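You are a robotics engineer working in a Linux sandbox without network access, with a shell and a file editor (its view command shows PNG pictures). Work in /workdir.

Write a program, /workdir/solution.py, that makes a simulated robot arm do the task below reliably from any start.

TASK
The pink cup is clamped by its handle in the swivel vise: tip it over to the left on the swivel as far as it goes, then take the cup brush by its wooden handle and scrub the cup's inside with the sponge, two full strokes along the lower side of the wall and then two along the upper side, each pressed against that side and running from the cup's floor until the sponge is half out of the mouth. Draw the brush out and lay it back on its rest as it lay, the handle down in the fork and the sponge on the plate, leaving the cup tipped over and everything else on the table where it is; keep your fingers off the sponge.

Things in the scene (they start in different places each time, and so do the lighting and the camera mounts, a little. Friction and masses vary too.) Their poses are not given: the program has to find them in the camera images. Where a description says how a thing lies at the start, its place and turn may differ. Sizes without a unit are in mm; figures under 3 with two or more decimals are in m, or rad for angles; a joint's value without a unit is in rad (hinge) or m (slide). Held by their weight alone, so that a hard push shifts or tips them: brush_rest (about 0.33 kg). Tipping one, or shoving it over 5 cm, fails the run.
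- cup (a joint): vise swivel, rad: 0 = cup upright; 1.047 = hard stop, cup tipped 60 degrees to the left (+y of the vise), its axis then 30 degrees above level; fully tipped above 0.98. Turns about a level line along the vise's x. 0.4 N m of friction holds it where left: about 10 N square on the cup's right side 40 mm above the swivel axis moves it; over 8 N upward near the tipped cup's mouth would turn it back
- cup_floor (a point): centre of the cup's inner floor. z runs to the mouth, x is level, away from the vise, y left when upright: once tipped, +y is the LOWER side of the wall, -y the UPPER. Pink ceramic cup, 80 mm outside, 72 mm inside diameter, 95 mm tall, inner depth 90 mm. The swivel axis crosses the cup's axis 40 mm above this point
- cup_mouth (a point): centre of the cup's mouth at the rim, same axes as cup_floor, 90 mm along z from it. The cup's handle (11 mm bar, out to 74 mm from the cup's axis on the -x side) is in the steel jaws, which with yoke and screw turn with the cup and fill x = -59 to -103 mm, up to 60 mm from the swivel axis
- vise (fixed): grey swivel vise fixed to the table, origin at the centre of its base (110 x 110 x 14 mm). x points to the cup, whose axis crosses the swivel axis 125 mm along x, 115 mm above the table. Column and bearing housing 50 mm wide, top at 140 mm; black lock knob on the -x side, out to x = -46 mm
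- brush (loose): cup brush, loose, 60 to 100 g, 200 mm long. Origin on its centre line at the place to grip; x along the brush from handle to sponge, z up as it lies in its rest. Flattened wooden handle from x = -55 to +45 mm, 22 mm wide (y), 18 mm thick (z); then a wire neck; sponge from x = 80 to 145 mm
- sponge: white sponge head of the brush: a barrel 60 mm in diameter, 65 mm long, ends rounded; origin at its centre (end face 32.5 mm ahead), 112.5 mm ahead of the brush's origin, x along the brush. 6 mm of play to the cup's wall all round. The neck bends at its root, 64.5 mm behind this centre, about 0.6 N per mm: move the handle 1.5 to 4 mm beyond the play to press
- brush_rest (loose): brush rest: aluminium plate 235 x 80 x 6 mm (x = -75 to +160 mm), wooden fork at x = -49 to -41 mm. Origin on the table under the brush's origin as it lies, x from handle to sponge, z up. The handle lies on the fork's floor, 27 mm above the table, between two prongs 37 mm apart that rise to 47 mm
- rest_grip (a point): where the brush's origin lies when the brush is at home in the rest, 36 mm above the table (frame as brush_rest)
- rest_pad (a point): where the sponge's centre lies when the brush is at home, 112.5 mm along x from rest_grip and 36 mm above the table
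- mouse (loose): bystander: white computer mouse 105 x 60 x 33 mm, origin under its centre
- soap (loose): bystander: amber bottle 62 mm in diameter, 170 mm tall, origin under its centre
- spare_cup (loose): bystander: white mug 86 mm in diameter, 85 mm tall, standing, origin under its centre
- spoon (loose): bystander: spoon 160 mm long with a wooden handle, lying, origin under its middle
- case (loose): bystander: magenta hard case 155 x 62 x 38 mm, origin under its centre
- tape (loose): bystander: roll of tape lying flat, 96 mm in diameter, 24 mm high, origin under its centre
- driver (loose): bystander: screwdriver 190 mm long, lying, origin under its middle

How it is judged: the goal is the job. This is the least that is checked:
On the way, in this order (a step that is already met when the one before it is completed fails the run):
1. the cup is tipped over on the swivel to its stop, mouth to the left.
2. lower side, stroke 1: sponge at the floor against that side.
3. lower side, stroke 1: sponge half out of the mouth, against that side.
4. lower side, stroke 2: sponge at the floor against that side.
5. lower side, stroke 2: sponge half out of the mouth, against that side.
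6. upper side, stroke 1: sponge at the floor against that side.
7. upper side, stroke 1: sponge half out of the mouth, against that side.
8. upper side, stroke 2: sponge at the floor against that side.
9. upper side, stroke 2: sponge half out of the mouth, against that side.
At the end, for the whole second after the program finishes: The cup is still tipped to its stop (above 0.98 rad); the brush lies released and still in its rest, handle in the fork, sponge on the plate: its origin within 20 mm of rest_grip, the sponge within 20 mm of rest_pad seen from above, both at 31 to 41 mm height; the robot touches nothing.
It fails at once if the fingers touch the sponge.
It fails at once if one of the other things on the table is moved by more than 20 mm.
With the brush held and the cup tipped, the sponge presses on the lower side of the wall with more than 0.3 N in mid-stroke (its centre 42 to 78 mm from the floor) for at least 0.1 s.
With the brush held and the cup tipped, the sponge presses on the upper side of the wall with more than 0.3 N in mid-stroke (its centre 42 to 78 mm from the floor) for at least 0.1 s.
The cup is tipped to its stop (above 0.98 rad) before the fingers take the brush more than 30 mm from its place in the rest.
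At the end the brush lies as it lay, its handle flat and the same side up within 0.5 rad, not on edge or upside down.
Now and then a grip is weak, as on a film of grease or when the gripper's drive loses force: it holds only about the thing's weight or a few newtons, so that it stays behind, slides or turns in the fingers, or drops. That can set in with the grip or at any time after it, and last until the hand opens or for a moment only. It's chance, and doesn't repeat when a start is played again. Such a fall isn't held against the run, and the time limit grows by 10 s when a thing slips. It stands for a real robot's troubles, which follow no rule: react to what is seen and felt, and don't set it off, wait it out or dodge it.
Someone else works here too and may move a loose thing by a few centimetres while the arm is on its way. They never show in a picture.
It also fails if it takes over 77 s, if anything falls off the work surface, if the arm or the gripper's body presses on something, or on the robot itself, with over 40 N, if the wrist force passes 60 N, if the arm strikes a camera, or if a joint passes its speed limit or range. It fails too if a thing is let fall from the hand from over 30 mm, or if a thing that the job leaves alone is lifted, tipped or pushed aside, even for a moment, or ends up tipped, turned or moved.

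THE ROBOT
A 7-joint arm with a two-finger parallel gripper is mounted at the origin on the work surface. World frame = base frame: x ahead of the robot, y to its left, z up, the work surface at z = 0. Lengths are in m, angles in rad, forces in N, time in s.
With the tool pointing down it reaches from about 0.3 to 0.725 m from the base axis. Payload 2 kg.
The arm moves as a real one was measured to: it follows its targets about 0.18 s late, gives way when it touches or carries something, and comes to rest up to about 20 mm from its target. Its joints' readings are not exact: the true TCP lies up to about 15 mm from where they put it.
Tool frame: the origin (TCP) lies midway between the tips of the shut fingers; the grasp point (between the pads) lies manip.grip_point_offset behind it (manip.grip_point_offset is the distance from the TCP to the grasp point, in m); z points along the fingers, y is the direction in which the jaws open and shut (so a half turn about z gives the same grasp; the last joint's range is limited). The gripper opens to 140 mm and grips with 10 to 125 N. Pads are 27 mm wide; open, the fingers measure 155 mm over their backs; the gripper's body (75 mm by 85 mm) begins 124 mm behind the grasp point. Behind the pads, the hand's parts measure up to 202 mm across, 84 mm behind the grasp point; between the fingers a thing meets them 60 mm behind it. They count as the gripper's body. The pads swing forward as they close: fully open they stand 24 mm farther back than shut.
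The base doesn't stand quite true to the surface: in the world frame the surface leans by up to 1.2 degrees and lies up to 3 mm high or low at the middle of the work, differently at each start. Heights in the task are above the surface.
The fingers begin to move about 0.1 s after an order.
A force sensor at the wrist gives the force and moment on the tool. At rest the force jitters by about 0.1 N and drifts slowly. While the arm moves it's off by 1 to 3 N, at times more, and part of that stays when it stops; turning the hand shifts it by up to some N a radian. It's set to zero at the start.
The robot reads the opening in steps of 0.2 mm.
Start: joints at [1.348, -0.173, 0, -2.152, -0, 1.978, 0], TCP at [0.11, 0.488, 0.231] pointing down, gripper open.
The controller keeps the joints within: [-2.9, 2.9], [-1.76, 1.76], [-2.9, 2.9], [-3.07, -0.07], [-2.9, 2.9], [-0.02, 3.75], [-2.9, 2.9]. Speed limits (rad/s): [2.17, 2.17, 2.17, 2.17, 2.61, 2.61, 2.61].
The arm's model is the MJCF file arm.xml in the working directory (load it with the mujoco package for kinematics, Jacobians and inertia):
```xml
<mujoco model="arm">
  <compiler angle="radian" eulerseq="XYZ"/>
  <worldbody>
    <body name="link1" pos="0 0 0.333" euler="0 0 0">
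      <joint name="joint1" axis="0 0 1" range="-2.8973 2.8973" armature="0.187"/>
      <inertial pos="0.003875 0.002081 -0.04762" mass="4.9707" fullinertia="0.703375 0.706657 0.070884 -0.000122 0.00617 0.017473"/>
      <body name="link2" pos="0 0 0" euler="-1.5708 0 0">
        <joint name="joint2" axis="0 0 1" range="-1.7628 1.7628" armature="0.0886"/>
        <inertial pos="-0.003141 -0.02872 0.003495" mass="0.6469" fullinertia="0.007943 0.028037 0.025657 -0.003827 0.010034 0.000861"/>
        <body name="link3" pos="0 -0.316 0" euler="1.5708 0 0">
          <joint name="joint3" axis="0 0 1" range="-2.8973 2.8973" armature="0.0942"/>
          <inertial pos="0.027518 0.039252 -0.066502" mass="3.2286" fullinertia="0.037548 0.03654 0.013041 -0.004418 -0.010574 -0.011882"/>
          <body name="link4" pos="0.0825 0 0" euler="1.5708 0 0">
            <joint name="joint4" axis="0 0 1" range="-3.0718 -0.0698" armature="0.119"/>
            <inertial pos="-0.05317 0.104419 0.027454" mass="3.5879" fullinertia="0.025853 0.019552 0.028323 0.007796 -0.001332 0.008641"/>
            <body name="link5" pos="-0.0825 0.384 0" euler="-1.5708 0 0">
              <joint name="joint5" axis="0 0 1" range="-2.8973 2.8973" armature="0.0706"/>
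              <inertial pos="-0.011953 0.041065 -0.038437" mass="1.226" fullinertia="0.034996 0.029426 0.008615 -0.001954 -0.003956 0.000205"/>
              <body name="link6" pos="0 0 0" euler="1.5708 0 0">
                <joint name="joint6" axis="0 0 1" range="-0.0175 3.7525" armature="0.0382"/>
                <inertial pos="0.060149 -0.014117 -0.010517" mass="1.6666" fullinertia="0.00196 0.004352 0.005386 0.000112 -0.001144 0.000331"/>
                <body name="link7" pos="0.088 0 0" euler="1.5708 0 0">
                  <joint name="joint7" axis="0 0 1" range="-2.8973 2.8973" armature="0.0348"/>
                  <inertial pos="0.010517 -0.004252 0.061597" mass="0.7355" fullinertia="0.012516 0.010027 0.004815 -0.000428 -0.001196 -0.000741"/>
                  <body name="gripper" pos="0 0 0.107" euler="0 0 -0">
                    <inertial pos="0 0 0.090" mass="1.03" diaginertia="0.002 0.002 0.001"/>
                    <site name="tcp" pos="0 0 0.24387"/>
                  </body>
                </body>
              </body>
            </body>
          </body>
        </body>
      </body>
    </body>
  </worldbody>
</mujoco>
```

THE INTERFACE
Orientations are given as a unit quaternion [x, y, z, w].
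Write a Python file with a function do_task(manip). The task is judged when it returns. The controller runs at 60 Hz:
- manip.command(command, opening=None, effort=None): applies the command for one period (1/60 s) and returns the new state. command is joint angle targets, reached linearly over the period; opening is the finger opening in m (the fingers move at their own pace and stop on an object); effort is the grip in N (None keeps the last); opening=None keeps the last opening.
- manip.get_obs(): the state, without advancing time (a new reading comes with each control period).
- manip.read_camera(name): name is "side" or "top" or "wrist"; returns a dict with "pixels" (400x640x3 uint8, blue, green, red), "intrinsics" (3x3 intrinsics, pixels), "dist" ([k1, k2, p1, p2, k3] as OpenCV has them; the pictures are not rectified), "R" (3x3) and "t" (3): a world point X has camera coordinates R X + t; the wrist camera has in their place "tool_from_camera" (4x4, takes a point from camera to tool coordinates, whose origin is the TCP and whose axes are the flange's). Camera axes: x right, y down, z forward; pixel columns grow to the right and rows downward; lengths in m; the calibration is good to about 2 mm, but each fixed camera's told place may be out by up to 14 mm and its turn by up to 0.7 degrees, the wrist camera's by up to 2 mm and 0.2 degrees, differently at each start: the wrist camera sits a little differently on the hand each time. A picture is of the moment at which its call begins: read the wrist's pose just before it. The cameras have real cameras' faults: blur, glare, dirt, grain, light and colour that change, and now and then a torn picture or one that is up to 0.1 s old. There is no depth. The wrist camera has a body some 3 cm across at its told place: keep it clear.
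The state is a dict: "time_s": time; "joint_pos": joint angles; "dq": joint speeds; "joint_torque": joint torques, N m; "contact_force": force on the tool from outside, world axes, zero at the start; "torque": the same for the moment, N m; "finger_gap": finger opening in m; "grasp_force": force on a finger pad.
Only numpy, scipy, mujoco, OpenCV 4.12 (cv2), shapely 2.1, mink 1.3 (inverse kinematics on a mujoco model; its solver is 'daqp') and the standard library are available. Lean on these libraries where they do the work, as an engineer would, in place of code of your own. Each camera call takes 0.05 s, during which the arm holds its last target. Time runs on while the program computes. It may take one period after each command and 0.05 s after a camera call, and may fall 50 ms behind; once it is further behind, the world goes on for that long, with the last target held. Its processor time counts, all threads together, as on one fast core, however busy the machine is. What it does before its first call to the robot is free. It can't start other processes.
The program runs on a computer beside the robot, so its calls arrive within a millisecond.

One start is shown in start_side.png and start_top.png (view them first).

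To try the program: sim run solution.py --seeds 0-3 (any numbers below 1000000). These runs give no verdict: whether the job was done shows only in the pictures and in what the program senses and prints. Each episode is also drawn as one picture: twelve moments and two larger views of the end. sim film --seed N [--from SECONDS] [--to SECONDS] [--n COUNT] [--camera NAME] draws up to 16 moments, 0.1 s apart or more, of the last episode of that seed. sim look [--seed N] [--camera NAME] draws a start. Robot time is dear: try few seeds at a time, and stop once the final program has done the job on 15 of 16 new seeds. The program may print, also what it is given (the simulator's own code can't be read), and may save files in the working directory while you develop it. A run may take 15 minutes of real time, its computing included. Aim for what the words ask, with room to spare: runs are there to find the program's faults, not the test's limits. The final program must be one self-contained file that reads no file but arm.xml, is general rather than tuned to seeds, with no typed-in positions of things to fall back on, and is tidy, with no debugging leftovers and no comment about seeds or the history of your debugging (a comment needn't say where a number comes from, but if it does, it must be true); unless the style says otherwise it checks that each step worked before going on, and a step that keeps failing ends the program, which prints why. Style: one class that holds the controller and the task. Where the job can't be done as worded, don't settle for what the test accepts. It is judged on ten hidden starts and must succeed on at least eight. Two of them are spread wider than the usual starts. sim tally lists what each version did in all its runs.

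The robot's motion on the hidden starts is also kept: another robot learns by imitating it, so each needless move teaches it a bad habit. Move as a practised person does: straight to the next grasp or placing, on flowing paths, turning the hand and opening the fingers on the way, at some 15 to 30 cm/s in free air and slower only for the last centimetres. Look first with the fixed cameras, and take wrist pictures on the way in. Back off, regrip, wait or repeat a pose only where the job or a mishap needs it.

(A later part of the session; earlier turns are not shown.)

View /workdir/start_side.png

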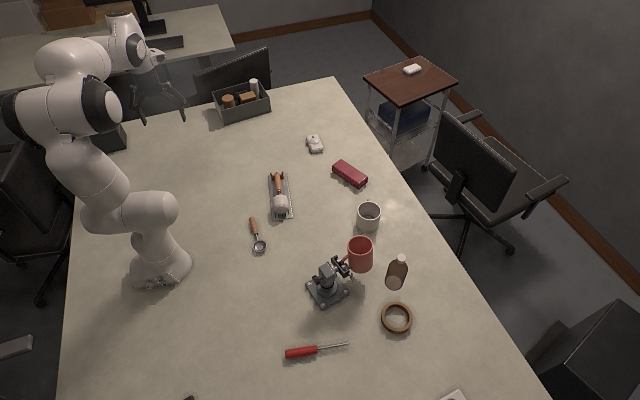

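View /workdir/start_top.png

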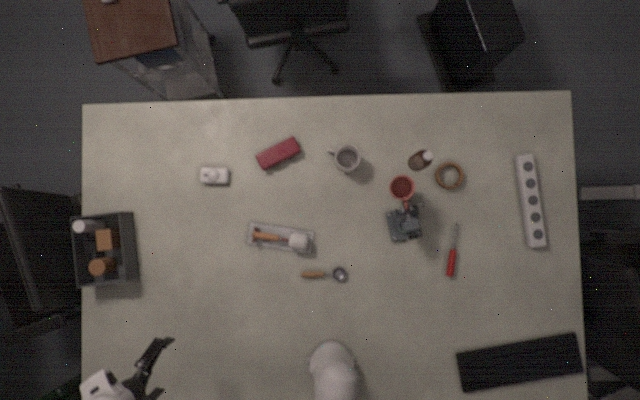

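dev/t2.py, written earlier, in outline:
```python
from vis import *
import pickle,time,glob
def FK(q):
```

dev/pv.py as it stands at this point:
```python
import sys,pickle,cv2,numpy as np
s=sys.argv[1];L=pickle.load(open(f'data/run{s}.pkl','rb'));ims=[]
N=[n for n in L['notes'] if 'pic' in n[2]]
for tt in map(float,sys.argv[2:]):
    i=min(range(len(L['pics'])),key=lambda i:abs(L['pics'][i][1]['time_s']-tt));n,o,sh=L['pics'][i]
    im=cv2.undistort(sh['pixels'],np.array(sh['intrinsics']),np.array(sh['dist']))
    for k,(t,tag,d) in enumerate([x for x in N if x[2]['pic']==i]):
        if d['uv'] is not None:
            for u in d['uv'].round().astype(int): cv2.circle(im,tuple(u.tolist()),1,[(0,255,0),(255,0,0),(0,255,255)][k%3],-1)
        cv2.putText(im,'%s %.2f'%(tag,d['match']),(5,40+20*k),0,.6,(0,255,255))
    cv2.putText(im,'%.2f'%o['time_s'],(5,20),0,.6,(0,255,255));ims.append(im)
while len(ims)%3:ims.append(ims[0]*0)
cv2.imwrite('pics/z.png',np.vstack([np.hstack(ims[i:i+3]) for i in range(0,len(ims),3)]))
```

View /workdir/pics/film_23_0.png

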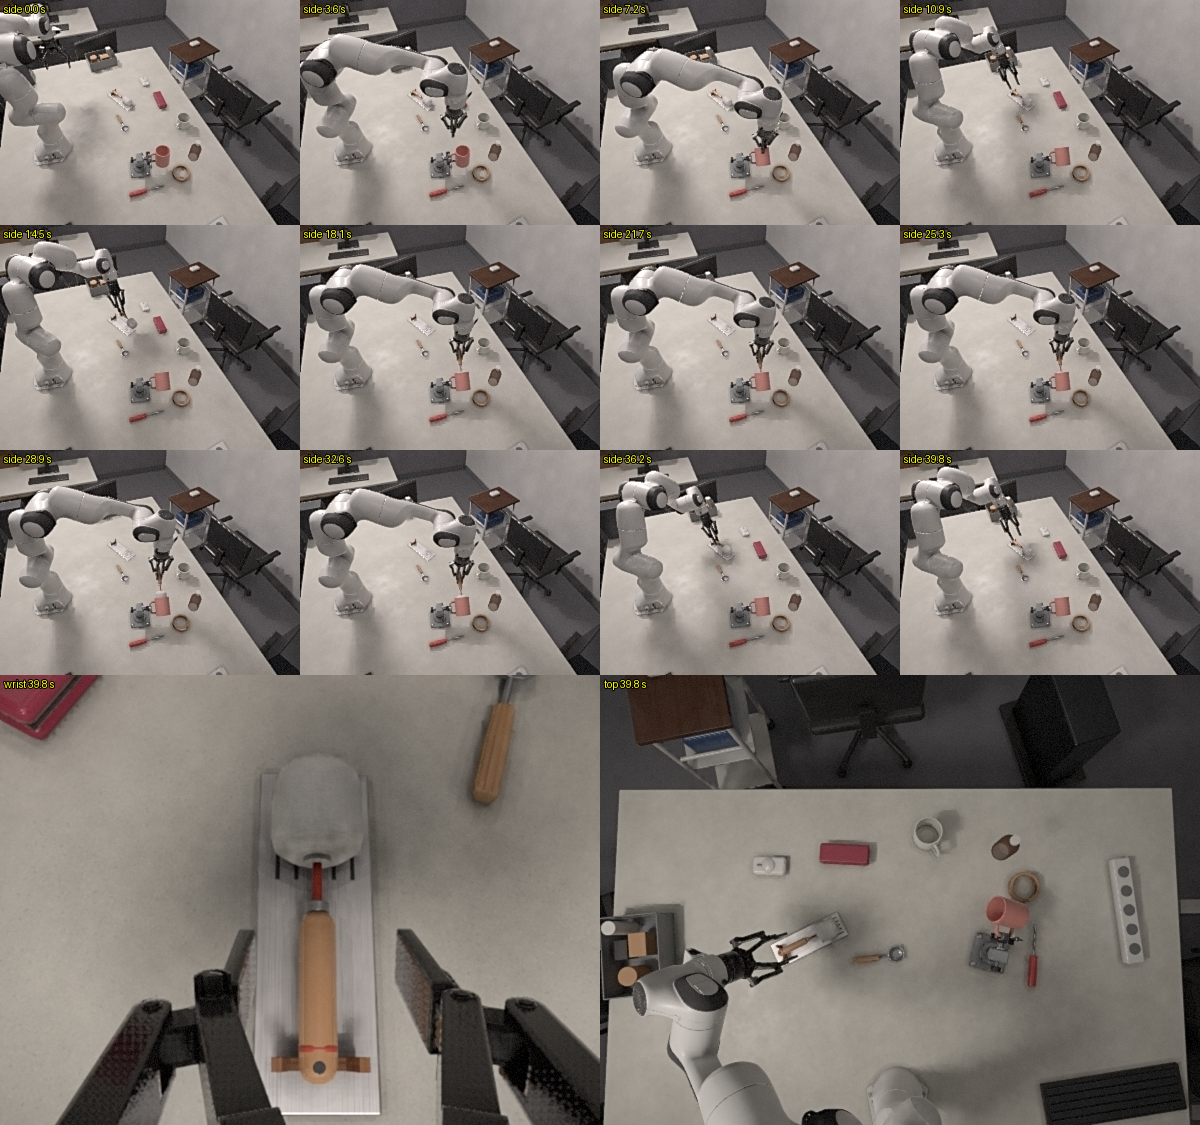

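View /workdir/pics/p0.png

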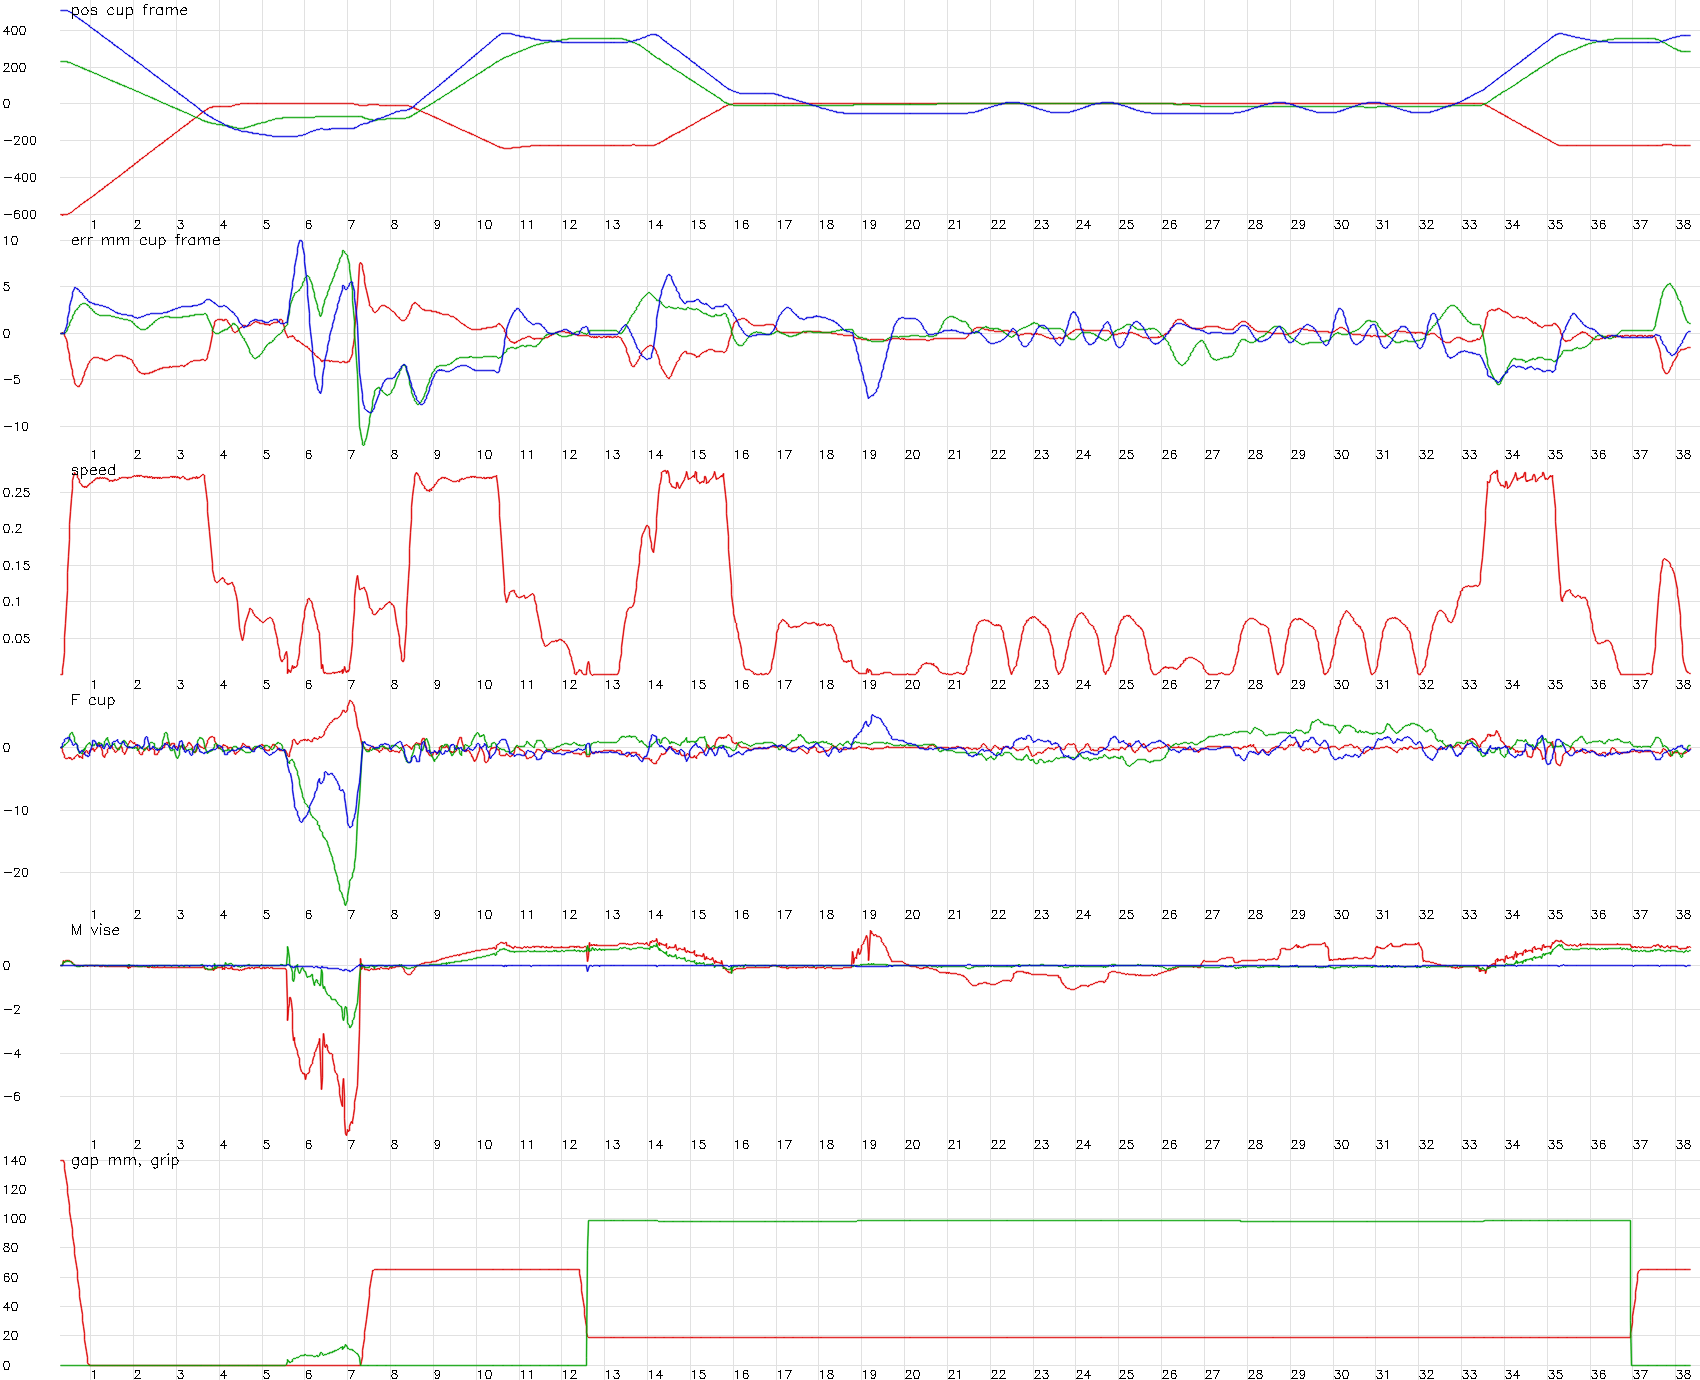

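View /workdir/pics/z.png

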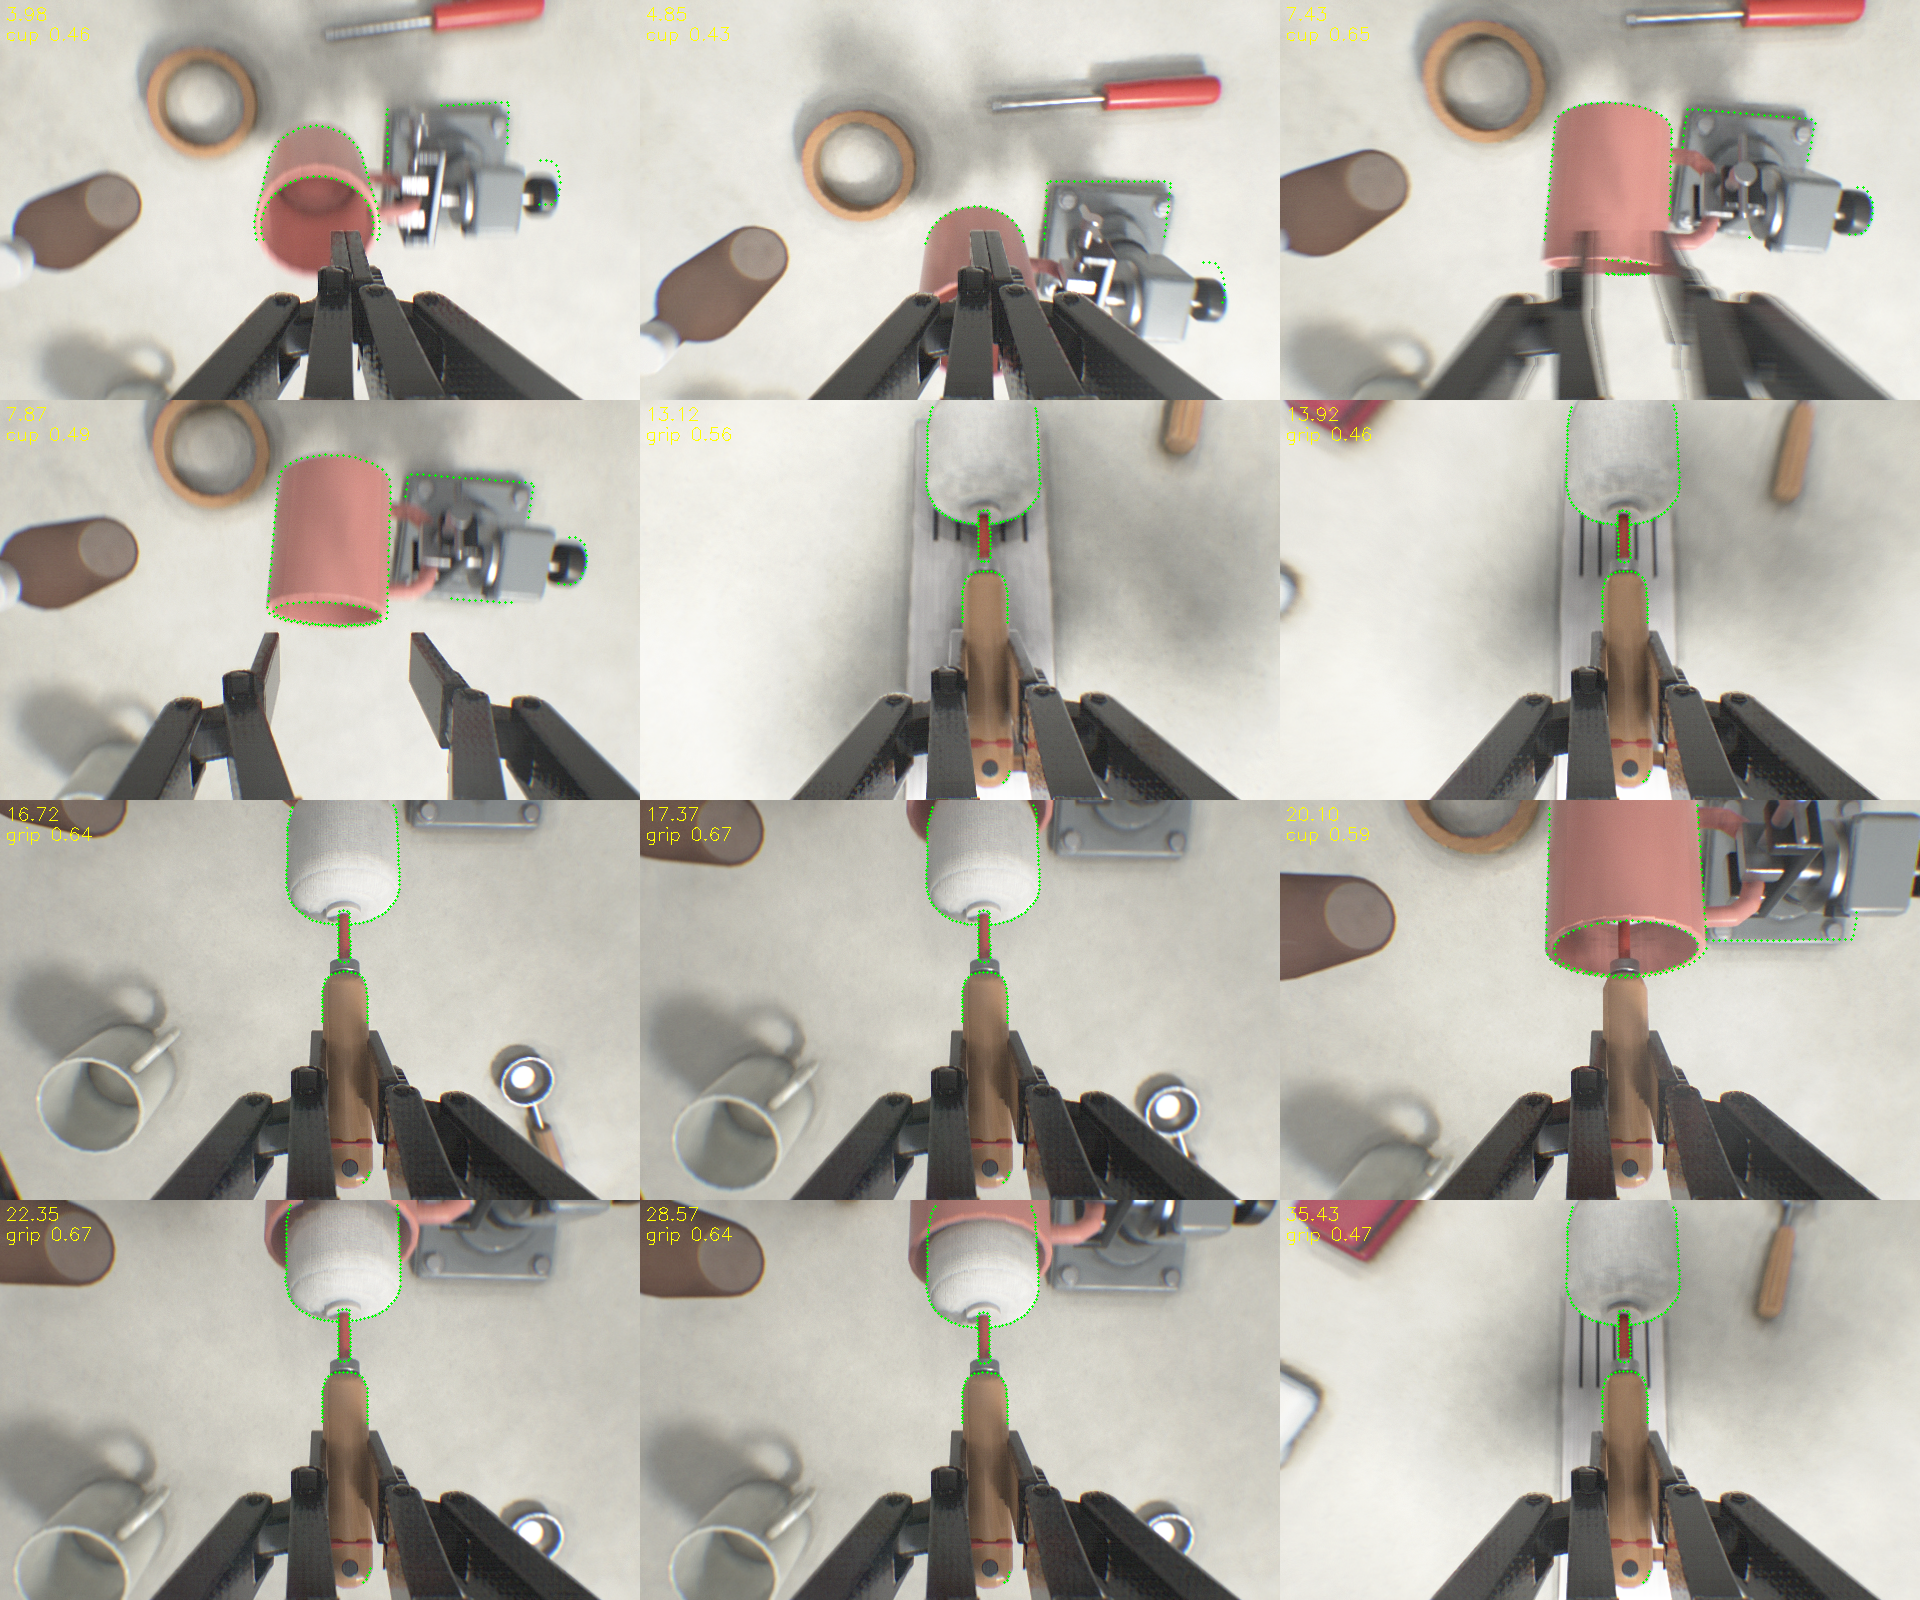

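```bash
cd /workdir; cat > dev/a4.py <<'E'
import pickle
from t2 import *
L=pickle.load(open('data/run0.pkl','rb'));S=[o for _,_,o in L['steps'] if 5.6<o['time_s']<7.2]
A=[];b=[]
for o in S:
    T=FK(o['joint_pos']);A.append(np.cross(-T[:3,2],o['contact_force']));b.append(o['torque']-np.cross(T[:3,0]*.0135,o['contact_force']))
A=np.ravel(A);b=np.ravel(b);print('sensor behind tcp',-A@b/(A@A))
def ortho(t,pose,z):
    n,o,sh=min(L['pics'],key=lambda p:abs(p[1]['time_s']-t));v=make_view(sh,FK(o['joint_pos']))
    X,Y=np.meshgrid(np.arange(-90,180,1/6),np.arange(-50,50,1/6));P=apply(frame(pose),np.dstack([X,Y,0*X+z])/1e3)
    im=cv2.remap(v.pixels,project(v,P).astype(np.float32),None,cv2.INTER_CUBIC)
    for x in range(-80,180,10):cv2.line(im,((x+90)*6,0),((x+90)*6,25),(0,0,255));cv2.putText(im,str(x),((x+90)*6,38),0,.4,(0,0,255))
    for y in range(-40,50,10):cv2.line(im,(0,(y+50)*6),(25,(y+50)*6),(0,0,255))
    return im
p=[n[2]['pose'] for n in L['notes'] if abs(n[0]-38.18)<.02][0]
cv2.imwrite('pics/z.png',np.vstack([ortho(38.18,p,-30),ortho(38.18,p,9)]))
E
python3 dev/a4.py
```

View /workdir/pics/z.png

```text
sensor behind tcp 0.35191860289817783
```

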